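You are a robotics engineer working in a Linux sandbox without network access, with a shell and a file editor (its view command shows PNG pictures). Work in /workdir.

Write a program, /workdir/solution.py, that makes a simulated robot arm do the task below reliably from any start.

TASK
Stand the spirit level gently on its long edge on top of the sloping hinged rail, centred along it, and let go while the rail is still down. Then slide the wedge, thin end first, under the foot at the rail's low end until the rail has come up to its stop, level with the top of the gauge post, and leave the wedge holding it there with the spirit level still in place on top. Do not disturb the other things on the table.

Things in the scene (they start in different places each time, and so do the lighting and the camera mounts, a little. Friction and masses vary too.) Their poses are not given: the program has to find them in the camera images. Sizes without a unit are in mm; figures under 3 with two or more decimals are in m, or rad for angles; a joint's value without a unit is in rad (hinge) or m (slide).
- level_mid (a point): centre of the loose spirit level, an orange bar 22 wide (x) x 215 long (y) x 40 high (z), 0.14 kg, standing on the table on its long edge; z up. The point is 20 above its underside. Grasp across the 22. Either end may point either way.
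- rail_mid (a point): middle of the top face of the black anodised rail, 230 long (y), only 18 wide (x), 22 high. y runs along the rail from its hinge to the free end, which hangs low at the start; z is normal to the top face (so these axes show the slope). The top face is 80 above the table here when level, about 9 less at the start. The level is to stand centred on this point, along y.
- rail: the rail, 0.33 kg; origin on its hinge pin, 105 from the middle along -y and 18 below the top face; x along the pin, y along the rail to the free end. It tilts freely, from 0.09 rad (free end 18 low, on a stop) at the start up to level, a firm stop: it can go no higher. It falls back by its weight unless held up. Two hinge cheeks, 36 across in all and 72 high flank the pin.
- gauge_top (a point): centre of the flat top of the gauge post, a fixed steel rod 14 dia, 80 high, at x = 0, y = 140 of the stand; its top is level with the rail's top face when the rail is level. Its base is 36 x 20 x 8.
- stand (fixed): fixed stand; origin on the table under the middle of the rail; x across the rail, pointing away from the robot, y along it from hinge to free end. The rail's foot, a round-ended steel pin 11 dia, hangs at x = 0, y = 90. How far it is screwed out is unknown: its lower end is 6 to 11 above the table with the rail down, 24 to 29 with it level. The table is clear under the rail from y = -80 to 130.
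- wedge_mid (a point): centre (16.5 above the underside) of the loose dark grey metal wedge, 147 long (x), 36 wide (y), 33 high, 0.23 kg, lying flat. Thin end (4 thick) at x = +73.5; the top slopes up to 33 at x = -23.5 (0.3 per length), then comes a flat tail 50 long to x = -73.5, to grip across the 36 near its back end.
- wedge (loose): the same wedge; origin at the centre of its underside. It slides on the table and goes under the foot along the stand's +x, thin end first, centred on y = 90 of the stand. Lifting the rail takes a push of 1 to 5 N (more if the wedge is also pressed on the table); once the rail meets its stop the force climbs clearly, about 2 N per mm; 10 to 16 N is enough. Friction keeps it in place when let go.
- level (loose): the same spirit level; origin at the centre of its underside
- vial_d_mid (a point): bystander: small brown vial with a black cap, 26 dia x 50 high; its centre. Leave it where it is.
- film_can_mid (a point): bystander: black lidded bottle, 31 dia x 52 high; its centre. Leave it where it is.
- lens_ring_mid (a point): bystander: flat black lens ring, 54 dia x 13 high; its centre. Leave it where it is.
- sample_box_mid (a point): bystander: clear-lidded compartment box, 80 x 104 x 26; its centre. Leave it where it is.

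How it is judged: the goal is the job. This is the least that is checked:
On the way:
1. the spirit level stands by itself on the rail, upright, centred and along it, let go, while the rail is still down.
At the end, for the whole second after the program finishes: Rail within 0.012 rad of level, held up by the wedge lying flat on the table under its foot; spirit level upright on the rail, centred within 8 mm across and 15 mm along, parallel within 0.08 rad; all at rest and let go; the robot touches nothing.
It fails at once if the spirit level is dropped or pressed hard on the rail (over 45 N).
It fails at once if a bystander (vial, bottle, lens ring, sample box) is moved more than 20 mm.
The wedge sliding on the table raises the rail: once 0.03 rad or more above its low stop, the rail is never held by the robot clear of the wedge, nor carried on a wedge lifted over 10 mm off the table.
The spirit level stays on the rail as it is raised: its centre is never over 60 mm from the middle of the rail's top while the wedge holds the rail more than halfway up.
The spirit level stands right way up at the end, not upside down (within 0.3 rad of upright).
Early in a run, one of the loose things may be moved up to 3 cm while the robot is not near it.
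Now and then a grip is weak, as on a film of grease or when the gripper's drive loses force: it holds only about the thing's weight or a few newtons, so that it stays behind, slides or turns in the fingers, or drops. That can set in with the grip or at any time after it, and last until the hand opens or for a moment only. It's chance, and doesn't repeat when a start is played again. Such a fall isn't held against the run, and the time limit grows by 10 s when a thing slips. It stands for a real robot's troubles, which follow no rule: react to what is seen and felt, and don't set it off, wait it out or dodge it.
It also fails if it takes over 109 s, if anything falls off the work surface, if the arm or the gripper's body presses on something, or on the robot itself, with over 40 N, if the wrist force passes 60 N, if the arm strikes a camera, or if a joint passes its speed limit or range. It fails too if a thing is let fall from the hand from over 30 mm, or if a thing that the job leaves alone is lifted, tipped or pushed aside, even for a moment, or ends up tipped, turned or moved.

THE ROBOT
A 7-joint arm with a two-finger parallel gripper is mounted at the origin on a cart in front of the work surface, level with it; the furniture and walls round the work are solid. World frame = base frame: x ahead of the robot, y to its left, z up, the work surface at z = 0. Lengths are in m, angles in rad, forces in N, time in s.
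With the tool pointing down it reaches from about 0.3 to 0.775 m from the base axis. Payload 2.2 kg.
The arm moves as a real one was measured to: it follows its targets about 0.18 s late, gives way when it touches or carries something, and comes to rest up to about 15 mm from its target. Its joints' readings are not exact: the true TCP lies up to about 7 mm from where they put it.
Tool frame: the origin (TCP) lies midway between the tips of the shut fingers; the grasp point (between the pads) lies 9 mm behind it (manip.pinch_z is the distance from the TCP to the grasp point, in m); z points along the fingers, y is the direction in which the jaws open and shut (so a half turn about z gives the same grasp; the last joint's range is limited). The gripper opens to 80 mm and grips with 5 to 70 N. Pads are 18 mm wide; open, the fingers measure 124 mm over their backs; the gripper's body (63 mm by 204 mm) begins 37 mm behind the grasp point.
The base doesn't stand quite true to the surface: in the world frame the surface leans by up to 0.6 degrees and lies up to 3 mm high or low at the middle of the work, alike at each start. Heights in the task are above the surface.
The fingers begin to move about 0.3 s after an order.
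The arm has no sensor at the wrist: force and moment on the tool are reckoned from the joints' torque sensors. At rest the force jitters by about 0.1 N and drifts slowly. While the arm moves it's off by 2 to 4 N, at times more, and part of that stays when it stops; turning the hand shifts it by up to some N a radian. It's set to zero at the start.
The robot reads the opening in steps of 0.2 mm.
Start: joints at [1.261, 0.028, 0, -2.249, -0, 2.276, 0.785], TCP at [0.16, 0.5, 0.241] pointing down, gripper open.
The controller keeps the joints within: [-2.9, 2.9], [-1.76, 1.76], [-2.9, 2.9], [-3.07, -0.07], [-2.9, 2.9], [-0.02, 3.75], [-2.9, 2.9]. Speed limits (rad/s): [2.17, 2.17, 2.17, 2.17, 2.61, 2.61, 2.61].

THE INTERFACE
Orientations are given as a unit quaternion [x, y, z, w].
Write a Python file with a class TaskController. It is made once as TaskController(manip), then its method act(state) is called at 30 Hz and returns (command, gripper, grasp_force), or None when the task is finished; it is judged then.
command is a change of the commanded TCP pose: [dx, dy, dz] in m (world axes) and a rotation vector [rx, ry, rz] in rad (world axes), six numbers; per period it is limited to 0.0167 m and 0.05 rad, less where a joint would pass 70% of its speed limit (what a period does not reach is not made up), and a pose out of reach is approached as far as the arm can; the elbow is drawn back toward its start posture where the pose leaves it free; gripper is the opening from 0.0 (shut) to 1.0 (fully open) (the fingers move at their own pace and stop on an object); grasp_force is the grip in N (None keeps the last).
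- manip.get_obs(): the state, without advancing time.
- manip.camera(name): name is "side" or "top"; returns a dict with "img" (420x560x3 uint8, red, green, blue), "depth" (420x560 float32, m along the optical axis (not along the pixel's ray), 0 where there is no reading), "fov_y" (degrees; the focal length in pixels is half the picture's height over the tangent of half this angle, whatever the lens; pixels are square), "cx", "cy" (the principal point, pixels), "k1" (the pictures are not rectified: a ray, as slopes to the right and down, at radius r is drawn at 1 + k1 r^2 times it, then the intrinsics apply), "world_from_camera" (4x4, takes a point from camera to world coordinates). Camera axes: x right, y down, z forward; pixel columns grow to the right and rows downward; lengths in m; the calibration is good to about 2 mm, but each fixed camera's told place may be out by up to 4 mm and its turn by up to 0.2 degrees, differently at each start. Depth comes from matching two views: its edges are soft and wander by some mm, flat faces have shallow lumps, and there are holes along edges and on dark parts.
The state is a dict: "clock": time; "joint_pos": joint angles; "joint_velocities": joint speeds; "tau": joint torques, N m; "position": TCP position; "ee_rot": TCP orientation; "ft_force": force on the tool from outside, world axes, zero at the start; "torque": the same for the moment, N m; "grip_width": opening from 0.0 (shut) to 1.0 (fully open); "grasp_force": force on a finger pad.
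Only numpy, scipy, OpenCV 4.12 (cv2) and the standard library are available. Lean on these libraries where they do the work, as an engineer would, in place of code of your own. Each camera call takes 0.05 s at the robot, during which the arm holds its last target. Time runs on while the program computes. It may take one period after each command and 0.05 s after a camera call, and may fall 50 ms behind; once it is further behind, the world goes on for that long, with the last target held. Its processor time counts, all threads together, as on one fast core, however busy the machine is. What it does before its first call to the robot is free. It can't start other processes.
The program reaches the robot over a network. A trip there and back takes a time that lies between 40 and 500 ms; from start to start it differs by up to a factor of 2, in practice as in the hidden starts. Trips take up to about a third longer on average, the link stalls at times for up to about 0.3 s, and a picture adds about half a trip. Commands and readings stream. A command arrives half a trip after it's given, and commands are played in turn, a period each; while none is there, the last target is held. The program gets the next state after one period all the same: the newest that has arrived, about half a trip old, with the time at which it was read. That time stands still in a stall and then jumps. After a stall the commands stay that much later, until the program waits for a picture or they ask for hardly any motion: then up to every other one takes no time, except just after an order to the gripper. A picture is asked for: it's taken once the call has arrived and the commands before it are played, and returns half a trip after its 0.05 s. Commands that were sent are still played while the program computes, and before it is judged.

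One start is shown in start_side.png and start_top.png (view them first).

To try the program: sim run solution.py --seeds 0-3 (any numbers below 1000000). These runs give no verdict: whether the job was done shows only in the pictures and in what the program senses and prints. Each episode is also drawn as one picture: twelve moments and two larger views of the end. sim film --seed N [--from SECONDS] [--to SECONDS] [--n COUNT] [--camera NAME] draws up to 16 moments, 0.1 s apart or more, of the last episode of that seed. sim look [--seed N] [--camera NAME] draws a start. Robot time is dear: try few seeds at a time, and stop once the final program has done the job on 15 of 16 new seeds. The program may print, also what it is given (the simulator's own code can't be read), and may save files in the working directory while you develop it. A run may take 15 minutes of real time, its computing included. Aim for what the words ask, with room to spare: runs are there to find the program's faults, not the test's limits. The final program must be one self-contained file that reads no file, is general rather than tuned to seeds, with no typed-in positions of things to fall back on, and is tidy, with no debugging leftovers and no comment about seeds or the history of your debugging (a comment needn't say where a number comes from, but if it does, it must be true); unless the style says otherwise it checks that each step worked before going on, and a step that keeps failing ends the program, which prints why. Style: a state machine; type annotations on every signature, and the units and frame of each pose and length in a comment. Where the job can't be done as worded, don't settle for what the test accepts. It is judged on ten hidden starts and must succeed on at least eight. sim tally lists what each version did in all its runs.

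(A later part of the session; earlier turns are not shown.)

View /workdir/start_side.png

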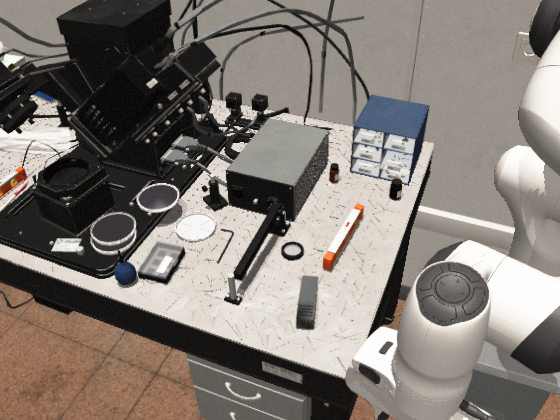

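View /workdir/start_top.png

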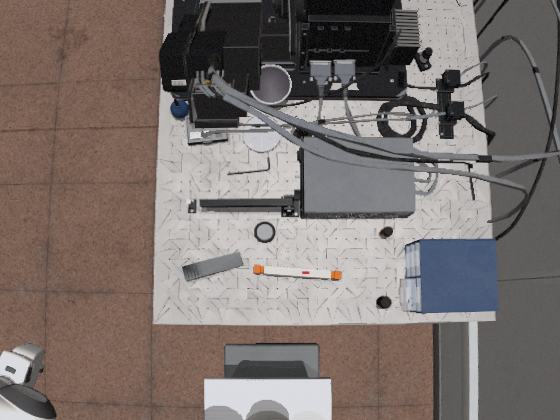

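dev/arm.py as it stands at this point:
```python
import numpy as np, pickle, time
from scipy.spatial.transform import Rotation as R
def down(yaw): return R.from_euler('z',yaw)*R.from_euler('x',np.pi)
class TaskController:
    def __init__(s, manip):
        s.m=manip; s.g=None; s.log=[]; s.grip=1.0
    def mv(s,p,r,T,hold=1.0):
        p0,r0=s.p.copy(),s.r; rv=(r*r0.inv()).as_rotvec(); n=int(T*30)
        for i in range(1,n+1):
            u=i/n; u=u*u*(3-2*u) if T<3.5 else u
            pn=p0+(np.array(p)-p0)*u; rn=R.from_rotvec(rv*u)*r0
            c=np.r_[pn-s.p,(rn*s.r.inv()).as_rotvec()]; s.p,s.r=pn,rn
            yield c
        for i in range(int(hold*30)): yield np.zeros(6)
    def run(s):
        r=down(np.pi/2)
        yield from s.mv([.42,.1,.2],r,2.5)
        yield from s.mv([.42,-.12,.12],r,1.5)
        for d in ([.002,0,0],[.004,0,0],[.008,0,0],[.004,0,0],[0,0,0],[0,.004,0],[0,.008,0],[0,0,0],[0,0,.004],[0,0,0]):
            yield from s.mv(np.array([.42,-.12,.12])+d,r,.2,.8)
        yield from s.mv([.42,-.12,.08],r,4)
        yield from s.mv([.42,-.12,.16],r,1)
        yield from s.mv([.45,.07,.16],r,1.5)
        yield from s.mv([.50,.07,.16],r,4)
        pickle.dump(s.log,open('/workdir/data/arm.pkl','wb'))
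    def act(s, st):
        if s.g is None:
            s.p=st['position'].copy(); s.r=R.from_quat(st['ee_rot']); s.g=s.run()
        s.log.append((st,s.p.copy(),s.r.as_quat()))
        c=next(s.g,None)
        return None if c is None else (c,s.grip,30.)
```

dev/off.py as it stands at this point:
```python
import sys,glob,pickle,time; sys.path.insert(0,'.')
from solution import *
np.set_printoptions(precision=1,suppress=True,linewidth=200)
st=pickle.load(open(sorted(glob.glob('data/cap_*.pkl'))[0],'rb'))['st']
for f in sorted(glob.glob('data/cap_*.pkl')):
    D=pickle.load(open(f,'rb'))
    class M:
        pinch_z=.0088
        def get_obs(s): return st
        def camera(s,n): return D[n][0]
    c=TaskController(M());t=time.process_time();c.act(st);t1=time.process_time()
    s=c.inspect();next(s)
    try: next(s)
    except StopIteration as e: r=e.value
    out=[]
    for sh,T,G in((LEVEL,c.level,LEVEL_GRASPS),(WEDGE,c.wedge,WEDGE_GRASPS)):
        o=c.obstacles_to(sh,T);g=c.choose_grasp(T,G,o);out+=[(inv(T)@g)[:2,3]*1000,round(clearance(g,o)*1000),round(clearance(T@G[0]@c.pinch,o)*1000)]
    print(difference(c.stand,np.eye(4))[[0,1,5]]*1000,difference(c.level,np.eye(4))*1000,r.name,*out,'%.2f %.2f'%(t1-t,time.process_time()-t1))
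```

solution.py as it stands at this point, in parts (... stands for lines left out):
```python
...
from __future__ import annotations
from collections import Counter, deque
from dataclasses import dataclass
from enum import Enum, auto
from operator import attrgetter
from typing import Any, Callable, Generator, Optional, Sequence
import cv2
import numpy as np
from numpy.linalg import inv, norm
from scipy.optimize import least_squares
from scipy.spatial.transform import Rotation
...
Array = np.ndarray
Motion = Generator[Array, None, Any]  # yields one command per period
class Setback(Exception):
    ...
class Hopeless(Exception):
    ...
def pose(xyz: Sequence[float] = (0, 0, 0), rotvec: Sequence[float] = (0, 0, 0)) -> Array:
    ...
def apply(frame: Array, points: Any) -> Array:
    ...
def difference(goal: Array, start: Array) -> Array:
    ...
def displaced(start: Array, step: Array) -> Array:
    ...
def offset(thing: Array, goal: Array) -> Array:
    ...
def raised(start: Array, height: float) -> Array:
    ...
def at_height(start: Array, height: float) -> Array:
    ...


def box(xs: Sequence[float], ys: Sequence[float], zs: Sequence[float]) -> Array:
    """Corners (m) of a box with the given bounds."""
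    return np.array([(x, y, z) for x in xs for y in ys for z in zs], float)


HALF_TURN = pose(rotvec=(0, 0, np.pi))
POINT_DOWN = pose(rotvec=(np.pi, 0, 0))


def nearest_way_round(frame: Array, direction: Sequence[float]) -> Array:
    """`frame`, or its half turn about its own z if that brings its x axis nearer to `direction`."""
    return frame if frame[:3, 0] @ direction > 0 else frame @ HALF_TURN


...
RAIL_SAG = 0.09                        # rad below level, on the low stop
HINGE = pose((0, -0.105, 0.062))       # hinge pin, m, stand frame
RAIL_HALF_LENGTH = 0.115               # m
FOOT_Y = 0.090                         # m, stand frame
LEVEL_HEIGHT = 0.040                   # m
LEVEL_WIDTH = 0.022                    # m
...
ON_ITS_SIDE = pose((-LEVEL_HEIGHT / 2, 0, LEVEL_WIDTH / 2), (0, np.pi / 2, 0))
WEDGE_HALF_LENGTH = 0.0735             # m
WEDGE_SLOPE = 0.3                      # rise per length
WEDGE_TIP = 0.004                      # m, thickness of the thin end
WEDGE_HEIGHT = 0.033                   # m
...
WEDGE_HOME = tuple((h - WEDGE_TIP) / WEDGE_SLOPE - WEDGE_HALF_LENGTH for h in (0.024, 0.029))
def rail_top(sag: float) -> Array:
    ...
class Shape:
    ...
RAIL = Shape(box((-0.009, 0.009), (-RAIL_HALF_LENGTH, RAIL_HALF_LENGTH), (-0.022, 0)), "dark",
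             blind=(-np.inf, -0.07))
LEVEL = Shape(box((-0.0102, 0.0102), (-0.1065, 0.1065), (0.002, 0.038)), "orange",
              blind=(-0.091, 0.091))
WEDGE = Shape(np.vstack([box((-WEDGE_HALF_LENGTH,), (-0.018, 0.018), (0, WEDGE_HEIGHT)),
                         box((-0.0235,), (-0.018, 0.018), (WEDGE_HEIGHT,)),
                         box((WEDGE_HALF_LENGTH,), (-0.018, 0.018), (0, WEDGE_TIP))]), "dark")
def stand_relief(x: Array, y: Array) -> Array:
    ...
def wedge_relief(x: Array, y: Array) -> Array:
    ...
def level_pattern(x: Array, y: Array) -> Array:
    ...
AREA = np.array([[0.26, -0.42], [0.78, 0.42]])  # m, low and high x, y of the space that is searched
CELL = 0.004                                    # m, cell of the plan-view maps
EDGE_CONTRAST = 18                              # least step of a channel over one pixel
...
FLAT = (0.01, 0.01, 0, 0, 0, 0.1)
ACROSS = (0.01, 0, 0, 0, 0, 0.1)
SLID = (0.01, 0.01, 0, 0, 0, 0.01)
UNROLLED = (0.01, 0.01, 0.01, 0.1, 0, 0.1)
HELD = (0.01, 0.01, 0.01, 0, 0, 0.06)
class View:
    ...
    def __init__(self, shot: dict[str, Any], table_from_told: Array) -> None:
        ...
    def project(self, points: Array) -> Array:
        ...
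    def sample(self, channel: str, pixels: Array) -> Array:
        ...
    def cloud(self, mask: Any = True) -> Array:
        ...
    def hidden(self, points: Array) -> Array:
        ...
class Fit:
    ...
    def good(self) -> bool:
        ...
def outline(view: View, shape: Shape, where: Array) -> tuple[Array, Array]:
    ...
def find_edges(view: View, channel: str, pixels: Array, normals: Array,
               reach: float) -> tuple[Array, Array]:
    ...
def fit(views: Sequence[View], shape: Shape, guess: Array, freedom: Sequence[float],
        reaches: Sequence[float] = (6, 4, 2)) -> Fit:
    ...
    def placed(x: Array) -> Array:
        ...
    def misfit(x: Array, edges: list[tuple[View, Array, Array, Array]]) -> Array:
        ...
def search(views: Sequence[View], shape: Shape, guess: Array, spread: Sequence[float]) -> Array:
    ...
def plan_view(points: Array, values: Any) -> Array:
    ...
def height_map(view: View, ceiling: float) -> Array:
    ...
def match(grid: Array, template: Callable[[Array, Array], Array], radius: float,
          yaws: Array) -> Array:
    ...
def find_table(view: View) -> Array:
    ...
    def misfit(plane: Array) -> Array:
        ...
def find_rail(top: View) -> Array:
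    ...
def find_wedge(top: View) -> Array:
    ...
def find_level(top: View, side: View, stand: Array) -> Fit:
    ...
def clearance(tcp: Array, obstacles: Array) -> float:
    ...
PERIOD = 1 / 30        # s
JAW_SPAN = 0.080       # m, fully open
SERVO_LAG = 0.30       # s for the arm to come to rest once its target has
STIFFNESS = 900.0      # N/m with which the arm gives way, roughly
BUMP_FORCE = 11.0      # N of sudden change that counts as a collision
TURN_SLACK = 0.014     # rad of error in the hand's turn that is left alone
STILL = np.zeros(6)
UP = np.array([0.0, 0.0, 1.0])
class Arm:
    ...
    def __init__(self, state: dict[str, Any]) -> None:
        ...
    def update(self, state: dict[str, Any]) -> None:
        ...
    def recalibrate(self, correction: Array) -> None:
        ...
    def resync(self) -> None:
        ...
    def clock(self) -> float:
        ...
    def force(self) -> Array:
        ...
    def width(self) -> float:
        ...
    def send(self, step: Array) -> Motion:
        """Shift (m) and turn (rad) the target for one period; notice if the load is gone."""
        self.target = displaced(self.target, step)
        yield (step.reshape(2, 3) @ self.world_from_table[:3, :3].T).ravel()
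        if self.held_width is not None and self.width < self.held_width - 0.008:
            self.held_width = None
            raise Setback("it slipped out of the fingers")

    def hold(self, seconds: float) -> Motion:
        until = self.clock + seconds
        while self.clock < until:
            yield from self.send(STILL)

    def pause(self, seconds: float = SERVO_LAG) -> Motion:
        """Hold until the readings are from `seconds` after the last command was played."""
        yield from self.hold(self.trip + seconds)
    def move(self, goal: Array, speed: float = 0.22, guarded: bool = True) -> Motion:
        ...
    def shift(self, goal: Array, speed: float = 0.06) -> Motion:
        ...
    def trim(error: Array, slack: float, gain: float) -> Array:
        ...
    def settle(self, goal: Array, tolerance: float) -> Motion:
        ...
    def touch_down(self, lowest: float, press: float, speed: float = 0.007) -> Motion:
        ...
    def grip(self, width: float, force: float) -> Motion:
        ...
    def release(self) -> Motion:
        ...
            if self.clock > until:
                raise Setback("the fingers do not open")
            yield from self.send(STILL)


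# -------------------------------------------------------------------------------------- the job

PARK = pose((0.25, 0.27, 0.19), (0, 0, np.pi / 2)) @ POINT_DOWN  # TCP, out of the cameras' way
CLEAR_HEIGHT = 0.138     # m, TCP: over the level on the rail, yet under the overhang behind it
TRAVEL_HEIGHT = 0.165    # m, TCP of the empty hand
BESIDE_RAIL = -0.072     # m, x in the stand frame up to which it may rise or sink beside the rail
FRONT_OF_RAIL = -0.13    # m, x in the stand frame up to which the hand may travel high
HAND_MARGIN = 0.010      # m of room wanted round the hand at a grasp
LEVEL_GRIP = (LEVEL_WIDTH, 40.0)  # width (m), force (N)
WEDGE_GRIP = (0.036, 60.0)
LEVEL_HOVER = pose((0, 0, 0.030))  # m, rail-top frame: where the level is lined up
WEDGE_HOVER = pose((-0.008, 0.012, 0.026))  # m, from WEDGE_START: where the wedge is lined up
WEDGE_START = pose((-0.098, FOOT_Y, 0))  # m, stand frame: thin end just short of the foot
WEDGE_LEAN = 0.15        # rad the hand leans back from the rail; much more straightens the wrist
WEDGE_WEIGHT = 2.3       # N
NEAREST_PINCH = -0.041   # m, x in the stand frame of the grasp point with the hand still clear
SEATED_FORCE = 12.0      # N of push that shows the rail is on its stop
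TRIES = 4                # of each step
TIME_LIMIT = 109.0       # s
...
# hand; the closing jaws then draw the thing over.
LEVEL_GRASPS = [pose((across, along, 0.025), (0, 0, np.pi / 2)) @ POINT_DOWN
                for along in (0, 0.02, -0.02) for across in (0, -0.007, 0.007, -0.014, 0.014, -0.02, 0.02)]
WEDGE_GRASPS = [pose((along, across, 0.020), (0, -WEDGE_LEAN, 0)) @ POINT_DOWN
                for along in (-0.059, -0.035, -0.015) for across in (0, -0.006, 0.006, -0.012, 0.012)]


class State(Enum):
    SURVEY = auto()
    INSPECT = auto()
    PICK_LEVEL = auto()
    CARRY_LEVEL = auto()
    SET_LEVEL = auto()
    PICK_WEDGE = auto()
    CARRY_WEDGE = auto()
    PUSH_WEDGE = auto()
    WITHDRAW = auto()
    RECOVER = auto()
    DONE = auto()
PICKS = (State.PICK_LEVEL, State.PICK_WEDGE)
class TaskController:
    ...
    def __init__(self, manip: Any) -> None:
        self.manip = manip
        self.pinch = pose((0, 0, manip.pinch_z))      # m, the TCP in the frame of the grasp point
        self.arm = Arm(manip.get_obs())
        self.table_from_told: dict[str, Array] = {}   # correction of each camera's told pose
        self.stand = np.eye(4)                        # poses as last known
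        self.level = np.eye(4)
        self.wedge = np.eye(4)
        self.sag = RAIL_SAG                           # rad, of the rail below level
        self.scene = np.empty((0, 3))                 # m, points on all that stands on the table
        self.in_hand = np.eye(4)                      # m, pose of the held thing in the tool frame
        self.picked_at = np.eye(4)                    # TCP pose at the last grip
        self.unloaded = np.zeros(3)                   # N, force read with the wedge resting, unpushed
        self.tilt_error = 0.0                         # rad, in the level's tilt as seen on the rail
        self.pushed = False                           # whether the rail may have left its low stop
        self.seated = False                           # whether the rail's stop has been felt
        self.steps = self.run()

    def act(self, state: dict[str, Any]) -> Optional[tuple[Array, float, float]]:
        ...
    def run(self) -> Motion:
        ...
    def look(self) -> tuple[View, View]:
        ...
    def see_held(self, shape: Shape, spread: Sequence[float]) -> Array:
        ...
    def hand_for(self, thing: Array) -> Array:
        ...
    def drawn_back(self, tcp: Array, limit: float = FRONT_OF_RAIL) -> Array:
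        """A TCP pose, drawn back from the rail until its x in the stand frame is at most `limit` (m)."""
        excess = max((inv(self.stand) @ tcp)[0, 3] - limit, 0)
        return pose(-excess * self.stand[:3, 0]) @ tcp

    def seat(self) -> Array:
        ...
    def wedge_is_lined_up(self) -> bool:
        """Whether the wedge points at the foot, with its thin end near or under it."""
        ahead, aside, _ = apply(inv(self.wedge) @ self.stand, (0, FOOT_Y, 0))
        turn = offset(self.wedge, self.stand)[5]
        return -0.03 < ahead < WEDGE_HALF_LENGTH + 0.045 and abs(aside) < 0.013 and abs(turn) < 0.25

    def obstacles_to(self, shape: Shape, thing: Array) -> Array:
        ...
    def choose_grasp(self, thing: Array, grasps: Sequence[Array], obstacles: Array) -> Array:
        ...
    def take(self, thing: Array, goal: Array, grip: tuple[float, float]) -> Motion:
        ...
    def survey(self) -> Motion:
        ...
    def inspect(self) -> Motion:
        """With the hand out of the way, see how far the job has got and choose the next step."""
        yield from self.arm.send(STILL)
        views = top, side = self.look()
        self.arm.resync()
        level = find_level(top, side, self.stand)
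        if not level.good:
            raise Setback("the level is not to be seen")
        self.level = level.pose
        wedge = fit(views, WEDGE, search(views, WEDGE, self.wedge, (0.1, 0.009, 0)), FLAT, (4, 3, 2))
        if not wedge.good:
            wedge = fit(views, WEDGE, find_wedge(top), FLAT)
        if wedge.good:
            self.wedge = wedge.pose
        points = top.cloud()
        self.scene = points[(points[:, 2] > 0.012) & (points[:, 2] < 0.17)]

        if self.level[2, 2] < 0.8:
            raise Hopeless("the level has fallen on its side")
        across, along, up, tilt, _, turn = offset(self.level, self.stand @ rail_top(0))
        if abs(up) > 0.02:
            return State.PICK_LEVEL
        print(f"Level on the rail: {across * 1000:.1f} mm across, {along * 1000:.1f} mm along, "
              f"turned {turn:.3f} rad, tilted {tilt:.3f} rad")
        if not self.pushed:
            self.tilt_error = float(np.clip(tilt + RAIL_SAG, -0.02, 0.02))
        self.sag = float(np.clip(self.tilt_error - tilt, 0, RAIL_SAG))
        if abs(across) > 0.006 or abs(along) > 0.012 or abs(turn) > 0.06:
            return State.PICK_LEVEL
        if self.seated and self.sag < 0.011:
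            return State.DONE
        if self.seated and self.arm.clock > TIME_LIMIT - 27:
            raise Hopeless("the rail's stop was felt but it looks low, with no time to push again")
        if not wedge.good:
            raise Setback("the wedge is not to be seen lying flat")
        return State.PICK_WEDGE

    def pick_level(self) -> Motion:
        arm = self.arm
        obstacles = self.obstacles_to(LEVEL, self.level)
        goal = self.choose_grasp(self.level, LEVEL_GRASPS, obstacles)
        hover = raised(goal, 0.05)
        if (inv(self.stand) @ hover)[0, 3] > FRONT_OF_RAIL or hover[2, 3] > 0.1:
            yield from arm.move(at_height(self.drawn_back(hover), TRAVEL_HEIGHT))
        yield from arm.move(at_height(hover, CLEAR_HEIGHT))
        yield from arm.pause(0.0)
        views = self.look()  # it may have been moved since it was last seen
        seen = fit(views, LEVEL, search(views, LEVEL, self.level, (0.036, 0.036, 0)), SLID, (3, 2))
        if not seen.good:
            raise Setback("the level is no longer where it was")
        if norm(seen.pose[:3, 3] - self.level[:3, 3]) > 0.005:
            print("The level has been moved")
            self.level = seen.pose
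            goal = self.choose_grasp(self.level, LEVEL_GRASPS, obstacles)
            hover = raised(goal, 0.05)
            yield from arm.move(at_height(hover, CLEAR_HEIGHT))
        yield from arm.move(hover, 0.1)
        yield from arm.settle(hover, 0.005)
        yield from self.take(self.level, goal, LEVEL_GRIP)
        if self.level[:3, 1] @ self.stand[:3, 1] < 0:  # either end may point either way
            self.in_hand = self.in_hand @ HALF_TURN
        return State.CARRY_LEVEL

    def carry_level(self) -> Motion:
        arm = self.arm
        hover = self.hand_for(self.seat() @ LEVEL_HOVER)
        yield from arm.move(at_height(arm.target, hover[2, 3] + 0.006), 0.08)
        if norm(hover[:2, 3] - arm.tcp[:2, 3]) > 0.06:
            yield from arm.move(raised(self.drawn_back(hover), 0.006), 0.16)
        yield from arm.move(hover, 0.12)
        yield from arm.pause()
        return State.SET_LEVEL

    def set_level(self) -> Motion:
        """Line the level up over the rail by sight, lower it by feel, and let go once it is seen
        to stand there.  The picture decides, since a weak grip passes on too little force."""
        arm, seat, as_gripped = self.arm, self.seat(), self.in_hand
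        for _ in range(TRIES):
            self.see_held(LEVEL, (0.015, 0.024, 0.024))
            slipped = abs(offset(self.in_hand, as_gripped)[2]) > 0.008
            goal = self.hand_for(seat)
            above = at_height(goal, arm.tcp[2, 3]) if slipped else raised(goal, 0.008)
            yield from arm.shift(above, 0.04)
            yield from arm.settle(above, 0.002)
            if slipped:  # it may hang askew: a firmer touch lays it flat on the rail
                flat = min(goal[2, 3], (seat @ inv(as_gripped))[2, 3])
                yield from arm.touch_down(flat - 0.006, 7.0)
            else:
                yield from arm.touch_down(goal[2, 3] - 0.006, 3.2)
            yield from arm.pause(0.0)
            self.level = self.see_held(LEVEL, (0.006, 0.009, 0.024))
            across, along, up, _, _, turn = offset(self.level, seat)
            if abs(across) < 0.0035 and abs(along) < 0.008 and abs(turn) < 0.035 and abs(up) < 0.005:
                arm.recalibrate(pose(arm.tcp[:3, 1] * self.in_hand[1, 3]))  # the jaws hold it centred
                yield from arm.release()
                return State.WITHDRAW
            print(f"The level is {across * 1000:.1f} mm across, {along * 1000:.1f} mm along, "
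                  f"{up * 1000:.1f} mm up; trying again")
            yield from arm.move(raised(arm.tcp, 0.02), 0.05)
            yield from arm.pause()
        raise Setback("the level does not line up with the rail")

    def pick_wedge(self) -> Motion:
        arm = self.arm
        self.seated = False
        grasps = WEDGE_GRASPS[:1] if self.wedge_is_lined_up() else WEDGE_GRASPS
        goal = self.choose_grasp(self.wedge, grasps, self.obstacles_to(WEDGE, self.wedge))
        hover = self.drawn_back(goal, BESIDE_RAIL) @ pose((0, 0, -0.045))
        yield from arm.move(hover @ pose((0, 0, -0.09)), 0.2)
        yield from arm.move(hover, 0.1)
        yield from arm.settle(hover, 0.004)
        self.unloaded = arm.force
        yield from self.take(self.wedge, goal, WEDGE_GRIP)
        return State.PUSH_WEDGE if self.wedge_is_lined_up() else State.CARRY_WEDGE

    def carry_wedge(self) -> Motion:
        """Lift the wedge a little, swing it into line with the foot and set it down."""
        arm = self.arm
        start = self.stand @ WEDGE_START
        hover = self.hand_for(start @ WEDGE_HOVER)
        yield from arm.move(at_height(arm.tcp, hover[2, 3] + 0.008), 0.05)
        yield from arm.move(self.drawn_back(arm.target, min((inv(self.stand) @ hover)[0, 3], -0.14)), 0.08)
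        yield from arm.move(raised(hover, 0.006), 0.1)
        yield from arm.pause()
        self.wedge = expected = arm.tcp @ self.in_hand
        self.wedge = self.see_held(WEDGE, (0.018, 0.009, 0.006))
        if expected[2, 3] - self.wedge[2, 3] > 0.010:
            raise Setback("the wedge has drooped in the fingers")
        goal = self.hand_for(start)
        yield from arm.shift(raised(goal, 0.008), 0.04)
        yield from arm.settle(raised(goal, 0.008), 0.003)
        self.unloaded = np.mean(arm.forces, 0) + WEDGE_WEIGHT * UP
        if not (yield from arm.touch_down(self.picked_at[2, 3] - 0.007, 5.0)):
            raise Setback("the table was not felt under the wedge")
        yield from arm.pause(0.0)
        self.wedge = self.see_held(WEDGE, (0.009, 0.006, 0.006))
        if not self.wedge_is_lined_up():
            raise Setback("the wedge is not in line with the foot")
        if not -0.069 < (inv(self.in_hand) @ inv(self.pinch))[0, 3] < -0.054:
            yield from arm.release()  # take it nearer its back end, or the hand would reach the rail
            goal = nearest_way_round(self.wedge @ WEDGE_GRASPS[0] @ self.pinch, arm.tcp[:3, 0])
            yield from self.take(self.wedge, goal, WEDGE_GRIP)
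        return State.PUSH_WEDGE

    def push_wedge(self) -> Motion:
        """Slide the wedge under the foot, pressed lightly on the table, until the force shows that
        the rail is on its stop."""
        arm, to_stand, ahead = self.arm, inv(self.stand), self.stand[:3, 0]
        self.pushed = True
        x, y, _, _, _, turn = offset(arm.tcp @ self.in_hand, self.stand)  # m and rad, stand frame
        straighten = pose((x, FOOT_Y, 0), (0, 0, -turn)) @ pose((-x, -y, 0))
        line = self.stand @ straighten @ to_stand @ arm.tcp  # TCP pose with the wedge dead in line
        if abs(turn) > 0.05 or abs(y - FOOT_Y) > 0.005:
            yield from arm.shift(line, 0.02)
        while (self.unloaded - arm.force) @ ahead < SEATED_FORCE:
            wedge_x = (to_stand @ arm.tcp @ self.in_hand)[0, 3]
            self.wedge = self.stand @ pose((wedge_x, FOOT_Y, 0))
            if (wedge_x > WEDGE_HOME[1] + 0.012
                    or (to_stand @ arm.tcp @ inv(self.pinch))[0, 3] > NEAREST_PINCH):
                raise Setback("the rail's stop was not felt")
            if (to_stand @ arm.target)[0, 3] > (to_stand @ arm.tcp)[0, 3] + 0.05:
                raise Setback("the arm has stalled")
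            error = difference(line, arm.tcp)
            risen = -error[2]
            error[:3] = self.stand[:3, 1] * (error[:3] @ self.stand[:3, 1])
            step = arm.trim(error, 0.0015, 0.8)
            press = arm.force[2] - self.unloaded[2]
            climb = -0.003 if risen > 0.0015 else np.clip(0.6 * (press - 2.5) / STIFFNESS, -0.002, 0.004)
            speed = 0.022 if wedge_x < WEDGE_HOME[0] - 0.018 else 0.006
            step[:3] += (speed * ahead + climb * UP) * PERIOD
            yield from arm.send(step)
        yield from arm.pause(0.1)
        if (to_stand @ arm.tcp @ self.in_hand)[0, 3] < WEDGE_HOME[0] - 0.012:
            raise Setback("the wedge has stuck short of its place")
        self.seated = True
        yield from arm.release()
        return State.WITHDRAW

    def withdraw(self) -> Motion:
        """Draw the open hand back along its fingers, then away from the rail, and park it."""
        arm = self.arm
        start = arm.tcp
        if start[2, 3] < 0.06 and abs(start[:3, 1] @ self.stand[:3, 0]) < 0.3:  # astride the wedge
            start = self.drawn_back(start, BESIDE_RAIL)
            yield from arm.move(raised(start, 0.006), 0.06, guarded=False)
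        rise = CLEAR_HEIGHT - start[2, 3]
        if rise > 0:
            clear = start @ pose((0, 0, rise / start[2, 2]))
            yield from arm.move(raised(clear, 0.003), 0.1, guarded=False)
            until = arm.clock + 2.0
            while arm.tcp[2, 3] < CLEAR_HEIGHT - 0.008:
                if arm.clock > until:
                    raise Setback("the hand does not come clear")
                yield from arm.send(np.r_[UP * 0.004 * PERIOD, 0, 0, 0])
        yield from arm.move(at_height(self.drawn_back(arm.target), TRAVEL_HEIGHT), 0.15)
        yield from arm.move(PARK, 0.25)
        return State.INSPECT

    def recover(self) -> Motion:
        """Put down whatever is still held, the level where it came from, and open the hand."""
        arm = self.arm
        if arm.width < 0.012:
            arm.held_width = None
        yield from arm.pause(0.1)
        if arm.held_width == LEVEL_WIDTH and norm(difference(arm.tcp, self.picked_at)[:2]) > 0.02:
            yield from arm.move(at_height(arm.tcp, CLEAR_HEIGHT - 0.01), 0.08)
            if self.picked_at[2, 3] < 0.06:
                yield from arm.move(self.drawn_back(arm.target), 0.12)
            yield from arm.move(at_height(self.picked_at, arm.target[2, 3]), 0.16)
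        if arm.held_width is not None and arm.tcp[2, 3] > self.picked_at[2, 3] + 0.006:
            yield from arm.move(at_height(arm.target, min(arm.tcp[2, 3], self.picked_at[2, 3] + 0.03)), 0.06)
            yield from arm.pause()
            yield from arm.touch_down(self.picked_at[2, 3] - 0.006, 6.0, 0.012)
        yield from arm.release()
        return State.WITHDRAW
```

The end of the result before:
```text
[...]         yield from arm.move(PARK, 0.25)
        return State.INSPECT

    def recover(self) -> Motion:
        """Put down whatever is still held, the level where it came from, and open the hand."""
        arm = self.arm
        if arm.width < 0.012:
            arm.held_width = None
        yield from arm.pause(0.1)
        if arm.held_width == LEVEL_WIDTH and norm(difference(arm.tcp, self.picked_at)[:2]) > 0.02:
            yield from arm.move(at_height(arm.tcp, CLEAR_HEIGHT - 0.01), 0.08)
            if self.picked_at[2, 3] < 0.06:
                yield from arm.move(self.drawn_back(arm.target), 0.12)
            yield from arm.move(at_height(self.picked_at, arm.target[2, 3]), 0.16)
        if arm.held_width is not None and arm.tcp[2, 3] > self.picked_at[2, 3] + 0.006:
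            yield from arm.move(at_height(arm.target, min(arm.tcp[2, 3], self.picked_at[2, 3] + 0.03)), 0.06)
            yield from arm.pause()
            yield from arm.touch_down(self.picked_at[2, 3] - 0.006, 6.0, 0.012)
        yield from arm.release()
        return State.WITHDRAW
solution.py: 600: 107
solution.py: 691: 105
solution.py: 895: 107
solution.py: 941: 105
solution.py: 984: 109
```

```bash
cd /workdir; python3 - <<'E'
exec(open('/workdir/dev/ed.py').read())
between("PARK = pose(","class State(",'''PARK = pose((0.25, 0.27, 0.19), (0, 0, np.pi / 2)) @ POINT_DOWN  # m, TCP, out of the cameras' way
CLEAR_HEIGHT = 0.138     # m, TCP: over the level on the rail, yet under the overhang behind it
TRAVEL_HEIGHT = 0.165    # m, TCP of the empty hand
# Largest x (m, stand frame) of the TCP ...
BESIDE_RAIL = -0.072     # ... for rising or sinking astride the wedge,
FRONT_OF_RAIL = -0.13    # ... for travelling high,
SWING_ROOM = -0.14       # ... and for turning the hand at table height.
NEAREST_PINCH = -0.041   # m, stand frame: largest x of the grasp point while pushing
HAND_MARGIN = 0.010      # m of room wanted round the hand at a grasp
LEVEL_GRIP = (LEVEL_WIDTH, 40.0)            # width (m), force (N)
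WEDGE_GRIP = (0.036, 60.0)                  # width (m), force (N)
LEVEL_HOVER = pose((0, 0, 0.030))           # m, rail-top frame: where the held level is measured
WEDGE_START = pose((-0.098, FOOT_Y, 0))     # m, stand frame: thin end just short of the foot
WEDGE_HOVER = pose((-0.008, 0.012, 0.026))  # m, from WEDGE_START: where the held wedge is measured
WEDGE_TAIL = (-0.069, -0.054)               # m, wedge frame: x of a grasp point fit for pushing
WEDGE_LEAN = 0.15        # rad the hand leans back from the rail; much more straightens the wrist
WEDGE_WEIGHT = 2.3       # N
WEDGE_PRESS = 2.5        # N with which the sliding wedge is kept on the table
SEATED_FORCE = 12.0      # N of push that shows the rail is on its stop
TRIES = 4                # of each step
LAST_PUSH = 82.0         # s: after this there is no time left to fetch the wedge and push again

# Poses (m, the thing's frame) of the grasp point, best first.  An offset across makes room for the
# hand; the closing jaws then draw the thing over.
LEVEL_GRASPS = [pose((across, along, 0.025), (0, 0, np.pi / 2)) @ POINT_DOWN
                for along in (0, 0.02, -0.02)
                for across in (0, -0.007, 0.007, -0.014, 0.014, -0.02, 0.02)]
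WEDGE_GRASPS = [pose((along, across, 0.020), (0, -WEDGE_LEAN, 0)) @ POINT_DOWN
                for along in (-0.059, -0.035, -0.015)
                for across in (0, -0.006, 0.006, -0.012, 0.012)]


''')
rep("self.arm.clock > TIME_LIMIT - 27","self.arm.clock > LAST_PUSH")
rep('''        wedge = fit(views, WEDGE, search(views, WEDGE, self.wedge, (0.1, 0.009, 0)), FLAT, (4, 3, 2))
        if not wedge.good:
            wedge = fit(views, WEDGE, find_wedge(top), FLAT)
''','''        # Under the rail the wedge does not show in the height map, so its last track is tried too.
        guesses = (find_wedge(top), search(views, WEDGE, self.wedge, (0.1, 0.009, 0)))
        wedge = max((fit(views, WEDGE, guess, FLAT, (5, 4, 3, 2)) for guess in guesses),
                    key=attrgetter("matched"))
''')
rep('''        """Whether the wedge points at the foot, with its thin end near or under it."""
        ahead, aside, _ = apply(inv(self.wedge) @ self.stand, (0, FOOT_Y, 0))
        turn = offset(self.wedge, self.stand)[5]
''','''        """Whether the wedge points at the foot from close by, or already bears it."""
        if self.sag < RAIL_SAG - 0.02:
            return True
        ahead, aside, _ = apply(inv(self.wedge) @ self.stand, (0, FOOT_Y, 0))  # m, wedge frame
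        turn = offset(self.wedge, self.stand)[5]
''')
rep('''"""A TCP pose, drawn back from the rail until its x in the stand frame is at most `limit` (m)."""''','''"""A TCP pose, drawn back until its x in the stand frame is at most `limit` (m)."""''')
rep('''        hover = self.hand_for(start @ WEDGE_HOVER)
''','''        hover = self.hand_for(start @ WEDGE_HOVER)  # TCP pose
        swing_x = min((inv(self.stand) @ hover)[0, 3], SWING_ROOM)  # m, stand frame
''')
rep("self.drawn_back(arm.target, min((inv(self.stand) @ hover)[0, 3], -0.14)), 0.08)","self.drawn_back(arm.target, swing_x), 0.08)")
rep("if not -0.069 < (inv(self.in_hand) @ inv(self.pinch))[0, 3] < -0.054:","if not WEDGE_TAIL[0] < inv(self.pinch @ self.in_hand)[0, 3] < WEDGE_TAIL[1]:")
rep("yield from arm.release()  # take it nearer its back end, or the hand would reach the rail","yield from arm.release()  # take it by the tail, or the hand would reach the rail")
between("        while (self.unloaded - arm.force) @ ahead","        yield from arm.pause(0.1)\n        if (to_stand",'''        while (self.unloaded - arm.force) @ ahead < SEATED_FORCE:
            wedge_x, pinch_x, tcp_x, target_x = (  # m, stand frame
                (to_stand @ frame)[0, 3]
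                for frame in (arm.tcp @ self.in_hand, arm.tcp @ inv(self.pinch), arm.tcp, arm.target))
            self.wedge = self.stand @ pose((wedge_x, FOOT_Y, 0))
            if wedge_x > WEDGE_HOME[1] + 0.012 or pinch_x > NEAREST_PINCH:
                raise Setback("the rail's stop was not felt")
            if target_x > tcp_x + 0.05:
                raise Setback("the arm has stalled")
            error = difference(line, arm.tcp)
            too_hard = arm.force[2] - self.unloaded[2] - WEDGE_PRESS  # N
            climb = np.clip(0.6 * too_hard / STIFFNESS, -0.002, 0.004)  # m/s
            if error[2] < -0.0015:  # the wedge is leaving the table
                climb = -0.003
            speed = 0.022 if wedge_x < WEDGE_HOME[0] - 0.018 else 0.006  # m/s
            error[:3] = self.stand[:3, 1] * (error[:3] @ self.stand[:3, 1])
            step = arm.trim(error, 0.0015, 0.8)
            step[:3] += (speed * ahead + climb * UP) * PERIOD
            yield from arm.send(step)
''')
rep('''        if arm.held_width is not None and arm.tcp[2, 3] > self.picked_at[2, 3] + 0.006:
            yield from arm.move(at_height(arm.target, min(arm.tcp[2, 3], self.picked_at[2, 3] + 0.03)), 0.06)
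            yield from arm.pause()
            yield from arm.touch_down(self.picked_at[2, 3] - 0.006, 6.0, 0.012)
''','''        resting = self.picked_at[2, 3]  # m, height of the TCP with the thing on its support
        if arm.held_width is not None and arm.tcp[2, 3] > resting + 0.006:
            yield from arm.move(at_height(arm.target, min(arm.tcp[2, 3], resting + 0.03)), 0.06)
            yield from arm.pause()
            yield from arm.touch_down(resting - 0.006, 6.0, 0.012)
''')
rep('''    def pick_level(self) -> Motion:
        arm = self.arm
        obstacles = self.obstacles_to(LEVEL, self.level)
        goal = self.choose_grasp(self.level, LEVEL_GRASPS, obstacles)
        hover = raised(goal, 0.05)
''','''    def pick_level(self) -> Motion:
        """Go over the level, make sure of its place and grip it at the middle."""
        arm = self.arm
        obstacles = self.obstacles_to(LEVEL, self.level)
        goal = self.choose_grasp(self.level, LEVEL_GRASPS, obstacles)  # TCP pose
        hover = raised(goal, 0.05)                                     # TCP pose, 0.05 m over it
''')
rep('''    def carry_level(self) -> Motion:
        arm = self.arm
        hover = self.hand_for(self.seat() @ LEVEL_HOVER)
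''','''    def carry_level(self) -> Motion:
        """Lift the level and bring it over the rail from the front, sloping like the rail."""
        arm = self.arm
        hover = self.hand_for(self.seat() @ LEVEL_HOVER)  # TCP pose
''')
rep('''    def pick_wedge(self) -> Motion:
''','''    def pick_wedge(self) -> Motion:
        """Grip the wedge, as near its back end as there is room for."""
''')
rep('''        hover = self.drawn_back(goal, BESIDE_RAIL) @ pose((0, 0, -0.045))
''','''        hover = self.drawn_back(goal, BESIDE_RAIL) @ pose((0, 0, -0.045))  # m back along the fingers
''')
rep("        across, along, up, tilt, _, turn = offset(self.level, self.stand @ rail_top(0))\n","        # m and rad, in the frame of the rail's top face when it is level\n        across, along, up, tilt, _, turn = offset(self.level, self.stand @ rail_top(0))\n")
rep("across, along, up, _, _, turn = offset(self.level, seat)","across, along, up, _, _, turn = offset(self.level, seat)  # m and rad, rail-top frame")
rep("            goal = self.hand_for(seat)\n","            goal = self.hand_for(seat)  # TCP pose\n")
rep("(seat @ inv(as_gripped))[2, 3])\n","(seat @ inv(as_gripped))[2, 3])  # m, TCP height\n")
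rep("        goal = self.hand_for(start)\n","        goal = self.hand_for(start)  # TCP pose\n")
rep("        start = self.stand @ WEDGE_START\n","        start = self.stand @ WEDGE_START  # the wedge's pose\n")
rep("        rise = CLEAR_HEIGHT - start[2, 3]\n","        rise = CLEAR_HEIGHT - start[2, 3]  # m\n")
rep("        start = arm.tcp\n","        start = arm.tcp  # TCP pose from which the hand rises\n")
rep("        self.stand = np.eye(4)                        # poses as last known","        self.stand = np.eye(4)                        # m, table frame: poses as last known")
rep("self.picked_at = np.eye(4)                    # TCP pose at the last grip","self.picked_at = np.eye(4)                    # m, table frame: TCP pose at the last grip")
rep("# correction of each camera's told pose","# m, correction of each camera's told pose")
rep("    def hold(self, seconds: float) -> Motion:\n",'    def hold(self, seconds: float) -> Motion:\n        """Keep the target for `seconds` of the robot\'s clock."""\n')
rep('''HALF_TURN = pose(rotvec=(0, 0, np.pi))
POINT_DOWN = pose(rotvec=(np.pi, 0, 0))
''','''HALF_TURN = pose(rotvec=(0, 0, np.pi))   # rad, about a frame's own z
POINT_DOWN = pose(rotvec=(np.pi, 0, 0))  # rad, turns a frame's z axis downward
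''')
save()
E
OMP_NUM_THREADS=1 python3 dev/off.py | cut -c1-150 | head -3; awk 'length>104{print FILENAME": "FNR": "length}' solution.py; wc -l solution.py
python3 dev/mk.py; sim run dev/run.py --seeds 20-27 | grep -vE "^ *$|printed|drawn"
```

```text
[ 607.3   61.1 -145.8] [ 432.  -198.6    0.     0.     0.  -275.4] PICK_LEVEL [0. 0.] 14 14 [-57.7   0. ] 106 106 0.49 0.47
[ 592.    64.3 -119.5] [ 430.8 -177.     0.     0.     0.   103.6] PICK_LEVEL [-0. -0.] 19 19 [-57.7   0. ] 68 68 0.51 0.50
[578.6  56.7  29.7] [ 422.6 -134.8    0.     0.     0.    55.9] PICK_LEVEL [0. 0.] 25 25 [-57.7  -6. ] 10 5 0.49 0.47
1006 solution.py
seed 20: ran (81.97 s, 2.73 s of it while the program computed)
  peaks (forces smoothed over 0.04 s; joint_speed as a share of its limit): {'wrist_N': 15.09, 'joint_speed': 0.55}
    [0.0 survey] [2.1 inspect] [3.8 pick_level] grasp [-0.  -0.  16.2] room 19 The level has been moved
    grasp [ 0.   0.  16.2] room 36 [12.6 carry_level] CARRY_LEVEL: it slipped out of the fingers
    [13.7 recover] [15.7 withdraw] [18.9 inspect] [20.3 pick_level] grasp [ 0.   0.  16.2] room 32 [28.1 carry_level] [32.8 set_level] 
       seen 33.6 [ -8.4   0.9  28.   -3.7  -9.7 -21. ] inhand chg [-4.1  0.9 -0.3  0.  -0.   1.9] pinch [ 4.1 -0.7 28.1] (68, 72)
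       seen 39.5 [-0.  -1.   0.7 -8.4  9.1  3. ] inhand chg [-0.3 -0.2 -0.2  0.  -0.  -1.3] pinch [ 4.4 -0.5 28.3] (60, 64)
    [40.9 withdraw] [43.9 inspect] Level on the rail: 0.3 mm across, 0.3 mm along, turned 0.006 rad, tilted -0.098 rad
    [45.4 pick_wedge] grasp [-57.7   0.   11.3] room 57 [50.5 carry_wedge] 
       seen 55.2 [-6.   7.3 20.9 -8.2 10.1 -7.6] inhand chg [-1.9 -5.3 -0.9  0.   0.   9.5] pinch [-55.5   5.9  24.1] (145, 187)
       seen 61.5 [ -0.5   0.3   0.2  15.2 -12.1  -6. ] inhand chg [-0.3  0.1  1.6 -0.  -0.  -4.8] pinch [-55.2   5.5  22.5] (145, 185)
    [61.5 push_wedge] [74.5 withdraw] [79.0 inspect] Level on the rail: 0.1 mm across, -1.2 mm along, turned 0.004 rad, tilted -0.008 rad
    Done after 79.9 s
    LOG /workdir/data/run_211185531.pkl trip 0.26 w [4.4 0.  1. ] wedge [ 11.2  91.7   0.    0.    0.  -10.9]
seed 21: ran (65.06 s, 2.11 s of it while the program computed)
  peaks (forces smoothed over 0.04 s; joint_speed as a share of its limit): {'wrist_N': 13.84, 'joint_speed': 0.56}
    [0.0 survey] [2.3 inspect] [3.9 pick_level] grasp [ 0.   0.  16.2] room 19 [11.8 carry_level] [16.5 set_level] 
       seen 17.6 [-11.7  -3.2  29.8  -6.8 -11.4 -24.1] inhand chg [-7.7 -1.9  0.9 -0.  -0.  -2.8] pinch [ 7.7  0.5 26.8] (59, 73)
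       seen 23.4 [-1.8 -1.1  0.8 -5.7 11.6 -1.8] inhand chg [-0.2  0.1 -0.4 -0.   0.  -4.3] pinch [ 7.9  0.4 27.2] (60, 66)
    [24.9 withdraw] [28.0 inspect] Level on the rail: -1.5 mm across, 0.1 mm along, turned 0.001 rad, tilted -0.096 rad
    [29.6 pick_wedge] grasp [-57.7  -0.   11.3] room 76 [35.1 carry_wedge] 
       seen 39.6 [ -2.2  11.4  29.3 -12.1   3.4 -23.1] inhand chg [ 4.1  0.5 -0.4 -0.   0.  -4.4] pinch [-62.5  -0.8  23.8] (133, 177)
       seen 45.9 [ 2.5  2.3  0.4 15.9 -6.6 -4.7] inhand chg [-0.1 -0.2 -0.3 -0.   0.  -3.8] pinch [-62.4  -0.8  24.1] (149, 179)
    [45.9 push_wedge] [57.7 withdraw] [62.0 inspect] Level on the rail: -1.5 mm across, -0.7 mm along, turned 0.004 rad, tilted 0.000 rad
    Done after 63.1 s
    LOG /workdir/data/run_191257853.pkl trip 0.31 w [ 7.8 -0.9  0.8] wedge [ 4.4 91.3 -0.   0.   0.  -3.2]
seed 22: ran (59.42 s, 2.14 s of it while the program computed)
  peaks (forces smoothed over 0.04 s; joint_speed as a share of its limit): {'wrist_N': 13.32, 'joint_speed': 0.54}
    [0.0 survey] [2.0 inspect] [3.2 pick_level] grasp [ 0.  -0.  16.2] room 25 The level has been moved
    grasp [-0.   0.  16.2] room 35 [11.6 carry_level] [16.3 set_level] 
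       seen 16.9 [ -9.6  -0.2  29.1  -7.3 -11.1 -25.3] inhand chg [-5.5  0.8  0.3 -0.  -0.  -4.3] pinch [ 5.5 -1.9 25.7] (66, 72)
       seen 21.9 [-1.9 -1.   0.9 -5.1 12.2  1.1] inhand chg [-0.3 -0.2 -0.2 -0.   0.  -1.2] pinch [ 5.8 -1.7 25.9] (61, 65)
    [23.2 withdraw] [26.1 inspect] Level on the rail: -1.7 mm across, 0.2 mm along, turned -0.003 rad, tilted -0.089 rad
    [27.3 pick_wedge] grasp [-57.7  -0.   11.3] room 66 [32.3 carry_wedge] 
       seen 36.3 [ -5.3  10.1  18.5  -9.    9.9 -26.2] inhand chg [-0.5 -2.4 -2.7  0.  -0.  -8.4] pinch [-57.6   1.9  26.2] (128, 191)
       seen 42.5 [-0.5 -0.8 -0.3 13.5 -8.1 10.2] inhand chg [-0.5 -0.9  0.8 -0.   0.  11.5] pinch [-57.1   3.4  25.4] (170, 183)
    [42.5 push_wedge] [52.6 withdraw] [56.8 inspect] Level on the rail: -1.6 mm across, -1.4 mm along, turned -0.004 rad, tilted 0.001 rad
    Done after 57.5 s
    LOG /workdir/data/run_194524507.pkl trip 0.18 w [ 5.8 -0.  -2.5] wedge [-5.1 92.2 -0.   0.   0.  13.9]
seed 23: ran (64.27 s, 2.16 s of it while the program computed)
  peaks (forces smoothed over 0.04 s; joint_speed as a share of its limit): {'wrist_N': 15.45, 'joint_speed': 0.55}
    [0.0 survey] [2.2 inspect] [3.7 pick_level] grasp [ 0.  -0.  16.2] room 12 [11.7 carry_level] [16.1 set_level] 
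       seen 17.2 [ -9.2  -1.9  29.3  -4.   -9.7 -35. ] inhand chg [ -4.8  -1.4   1.1  -0.   -0.  -12.6] pinch [ 4.8 -1.4 26.2] (68, 73)
       seen 22.0 [-1.7 -1.2  1.9 -8.6 10.3 -0.5] inhand chg [-0.6 -0.   0.1 -0.  -0.  -5.6] pinch [ 5.4 -1.3 26.1] (66, 69)
    [23.5 withdraw] [26.5 inspect] Level on the rail: -0.8 mm across, 0.4 mm along, turned 0.004 rad, tilted -0.090 rad
    [28.0 pick_wedge] grasp [-57.7  -0.   11.3] room 51 [33.2 carry_wedge] 
       seen 37.6 [ -3.5  10.5  21.5  -9.3   8.4 -25.2] inhand chg [ 0.9 -2.2 -0.4  0.   0.  -7.8] pinch [-59.2   1.7  23.9] (150, 182)
       seen 44.1 [-0.2 -0.2  1.9 15.  -8.2  5.2] inhand chg [-0.4 -0.6  1.5 -0.   0.   6.6] pinch [-58.8   2.7  22.4] (147, 181)
    [44.1 push_wedge] [56.9 withdraw] [61.3 inspect] Level on the rail: -0.8 mm across, -1.4 mm along, turned 0.004 rad, tilted 0.001 rad
    Done after 62.3 s
    LOG /workdir/data/run_192787925.pkl trip 0.26 w [ 5.4 -0.2 -2.6] wedge [ 7.8 92.6  0.  -0.   0.  -1.2]
seed 24: ran (64.93 s, 2.17 s of it while the program computed)
  peaks (forces smoothed over 0.04 s; joint_speed as a share of its limit): {'wrist_N': 12.23, 'joint_speed': 0.56}
    [0.0 survey] [2.3 inspect] [3.8 pick_level] grasp [ 0.  -0.  16.2] room 15 The level has been moved
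    grasp [-20.    0.   16.2] room 11 [12.1 carry_level] [16.6 set_level] 
       seen 17.6 [-10.8   1.3  24.5  -4.1  -9.2 -15.6] inhand chg [-6.4  1.4 -3.7  0.   0.   7.2] pinch [ 6.4 -2.  31.4] (57, 65)
       seen 23.5 [-1.  -1.7  1.1 -8.1  6.5 -6.2] inhand chg [-0.3 -0.6 -0.9 -0.   0.  -9.7] pinch [ 6.7 -1.4 32.3] (56, 62)
    [24.9 withdraw] [27.9 inspect] Level on the rail: -0.2 mm across, -0.4 mm along, turned 0.003 rad, tilted -0.088 rad
    [29.5 pick_wedge] grasp [-57.7  -0.   11.3] room 49 [35.3 carry_wedge] 
       seen 39.8 [ -1.2   9.2  17.7  -8.9  10.6 -51.1] inhand chg [  3.2  -3.1  -3.5   0.    0.  -34. ] pinch [-61.3   1.   25.8] (145, 179)
       seen 46.8 [ -2.1   0.3  -0.8  17.2 -10.1  -3. ] inhand chg [-1.4  0.3  1.8 -0.   0.  -2. ] pinch [-59.8   0.6  24. ] (177, 179)
    [46.8 push_wedge] [57.6 withdraw] [62.0 inspect] Level on the rail: 0.1 mm across, -1.8 mm along, turned 0.003 rad, tilted 0.001 rad
    Done after 63.0 s
    LOG /workdir/data/run_256401007.pkl trip 0.32 w [ 6.7  0.  -1.5] wedge [ 1.7 91.4  0.  -0.   0.   9.4]
seed 25: ran (79.3 s, 2.81 s of it while the program computed)
  peaks (forces smoothed over 0.04 s; joint_speed as a share of its limit): {'wrist_N': 13.65, 'joint_speed': 0.56}
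    [0.0 survey] [2.4 inspect] [4.0 pick_level] grasp [ 0.   0.  16.2] room 16 [11.8 carry_level] [15.8 set_level] 
       seen 16.9 [-12.1  -0.1  30.3  -4.3  -9.8 -17.1] inhand chg [-7.7  0.1  2.   0.   0.   5.2] pinch [ 7.7 -1.5 25.6] (61, 71)
       seen 22.4 [-2.2 -1.8  2.1 -9.4 12.  -3.7] inhand chg [-0.3 -0.8  2.2  0.  -0.  -7.4] pinch [ 8.  -0.6 23.4] (57, 64)
    [24.0 withdraw] [27.1 inspect] Level on the rail: -2.0 mm across, -0.2 mm along, turned -0.002 rad, tilted -0.088 rad
    [28.7 pick_wedge] grasp [-57.7   0.   11.3] room 41 [34.1 carry_wedge] CARRY_WEDGE: it slipped out of the fingers
    [35.4 recover] [37.5 withdraw] [40.0 inspect] Level on the rail: -2.0 mm across, -0.2 mm along, turned -0.002 rad, tilted -0.088 rad
    [41.6 pick_wedge] grasp [-57.7  -0.   11.3] room 35 [47.2 carry_wedge] 
       seen 52.6 [ -1.5  12.1  18.4  -9.2  11.  -11.3] inhand chg [ 3.1 -0.3 -2.3 -0.  -0.   5.7] pinch [-61.6   0.6  24.3] (119, 178)
       seen 59.4 [ -1.1   0.1  -0.2  17.  -11.4  -5.5] inhand chg [-1.  -0.4  1.7  0.  -0.  -4. ] pinch [-60.5   0.8  22.6] (161, 177)
    [59.4 push_wedge] [71.7 withdraw] [76.1 inspect] Level on the rail: -1.9 mm across, -1.9 mm along, turned -0.002 rad, tilted 0.001 rad
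    Done after 77.2 s
    LOG /workdir/data/run_276339991.pkl trip 0.32 w [ 8.  -0.3 -3.2] wedge [ 8.1 91.7  0.  -0.  -0.   0.6]
seed 26: ran (61.01 s, 2.08 s of it while the program computed)
  peaks (forces smoothed over 0.04 s; joint_speed as a share of its limit): {'wrist_N': 13.54, 'joint_speed': 0.56}
    [0.0 survey] [2.0 inspect] [3.1 pick_level] grasp [-0.   0.  16.2] room 52 [10.8 carry_level] [15.2 set_level] 
       seen 15.9 [-11.5   0.2  29.1  -5.8  -9.3 -23.5] inhand chg [-7.   0.4  0.8 -0.   0.  -6.7] pinch [ 7.  -2.8 25.8] (62, 70)
       seen 20.9 [-1.9 -0.7  1.6 -6.2 12.7 -1.8] inhand chg [-0.1  0.2  0.2 -0.   0.  -0.5] pinch [ 7.1 -2.9 25.6] (58, 63)
    [22.3 withdraw] [25.3 inspect] Level on the rail: -1.1 mm across, 0.8 mm along, turned 0.006 rad, tilted -0.090 rad
    [26.6 pick_wedge] grasp [-57.7   0.   11.3] room 20 [32.0 carry_wedge] 
       seen 37.0 [  0.6  13.5  16.3  -6.9  14.4 -15.9] inhand chg [ 5.8  1.3 -3.8  0.   0.   1.1] pinch [-63.7  -1.3  27.1] (131, 181)
       seen 42.9 [-2.6  0.7  0.3 11.1 -9.1  7.8] inhand chg [-2.   0.4  2.5 -0.  -0.   8.6] pinch [-61.7  -1.1  24.6] (181, 182)
    [42.9 push_wedge] [54.1 withdraw] [58.4 inspect] Level on the rail: -1.1 mm across, -1.4 mm along, turned 0.004 rad, tilted -0.002 rad
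    Done after 59.1 s
    LOG /workdir/data/run_260008380.pkl trip 0.18 w [ 7.1  0.5 -3. ] wedge [ 1.9 91.6 -0.   0.   0.  16.4]
seed 27: ran (66.5 s, 2.12 s of it while the program computed)
  peaks (forces smoothed over 0.04 s; joint_speed as a share of its limit): {'wrist_N': 16.84, 'joint_speed': 0.57}
    [0.0 survey] [2.2 inspect] [3.7 pick_level] grasp [ 0.   0.  16.2] room 28 The level has been moved
    grasp [ 0.   0.  16.2] room 15 [12.3 carry_level] [16.9 set_level] 
       seen 18.0 [-10.1  -0.1  27.5  -7.   -8.4  -6.8] inhand chg [ -5.5   0.9  -0.5   0.   -0.  -11.1] pinch [ 5.5 -3.1 27.8] (57, 62)
       seen 24.2 [-1.4  1.1  1.2 -4.8  9.9 -7.6] inhand chg [-0.4  0.2  0.9 -0.  -0.  -3.8] pinch [ 5.9 -3.3 26.9] (53, 58)
    [25.7 withdraw] [28.8 inspect] Level on the rail: -1.3 mm across, 1.8 mm along, turned -0.011 rad, tilted -0.101 rad
    [30.2 pick_wedge] grasp [-57.7   0.   11.3] room 60 [35.6 carry_wedge] 
       seen 40.3 [ -3.9   7.5  17.6  -5.7  15.2 -24.1] inhand chg [ 0.9 -3.5 -2.6 -0.   0.  -7.4] pinch [-59.7   3.1  25.2] (157, 179)
       seen 47.1 [ -1.2   2.2   0.   12.7 -16.3  -3.1] inhand chg [-1.2  1.3  1.5  0.  -0.  -3.1] pinch [-58.5   1.5  23.7] (175, 190)
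    [47.1 push_wedge] [58.9 withdraw] [63.5 inspect] Level on the rail: -1.1 mm across, 0.3 mm along, turned -0.011 rad, tilted -0.010 rad
    Done after 64.5 s
    LOG /workdir/data/run_273245871.pkl trip 0.25 w [ 5.8  0.9 -3.2] wedge [ 3.6 90.8  0.   0.   0.  -5.4]
8 run
```

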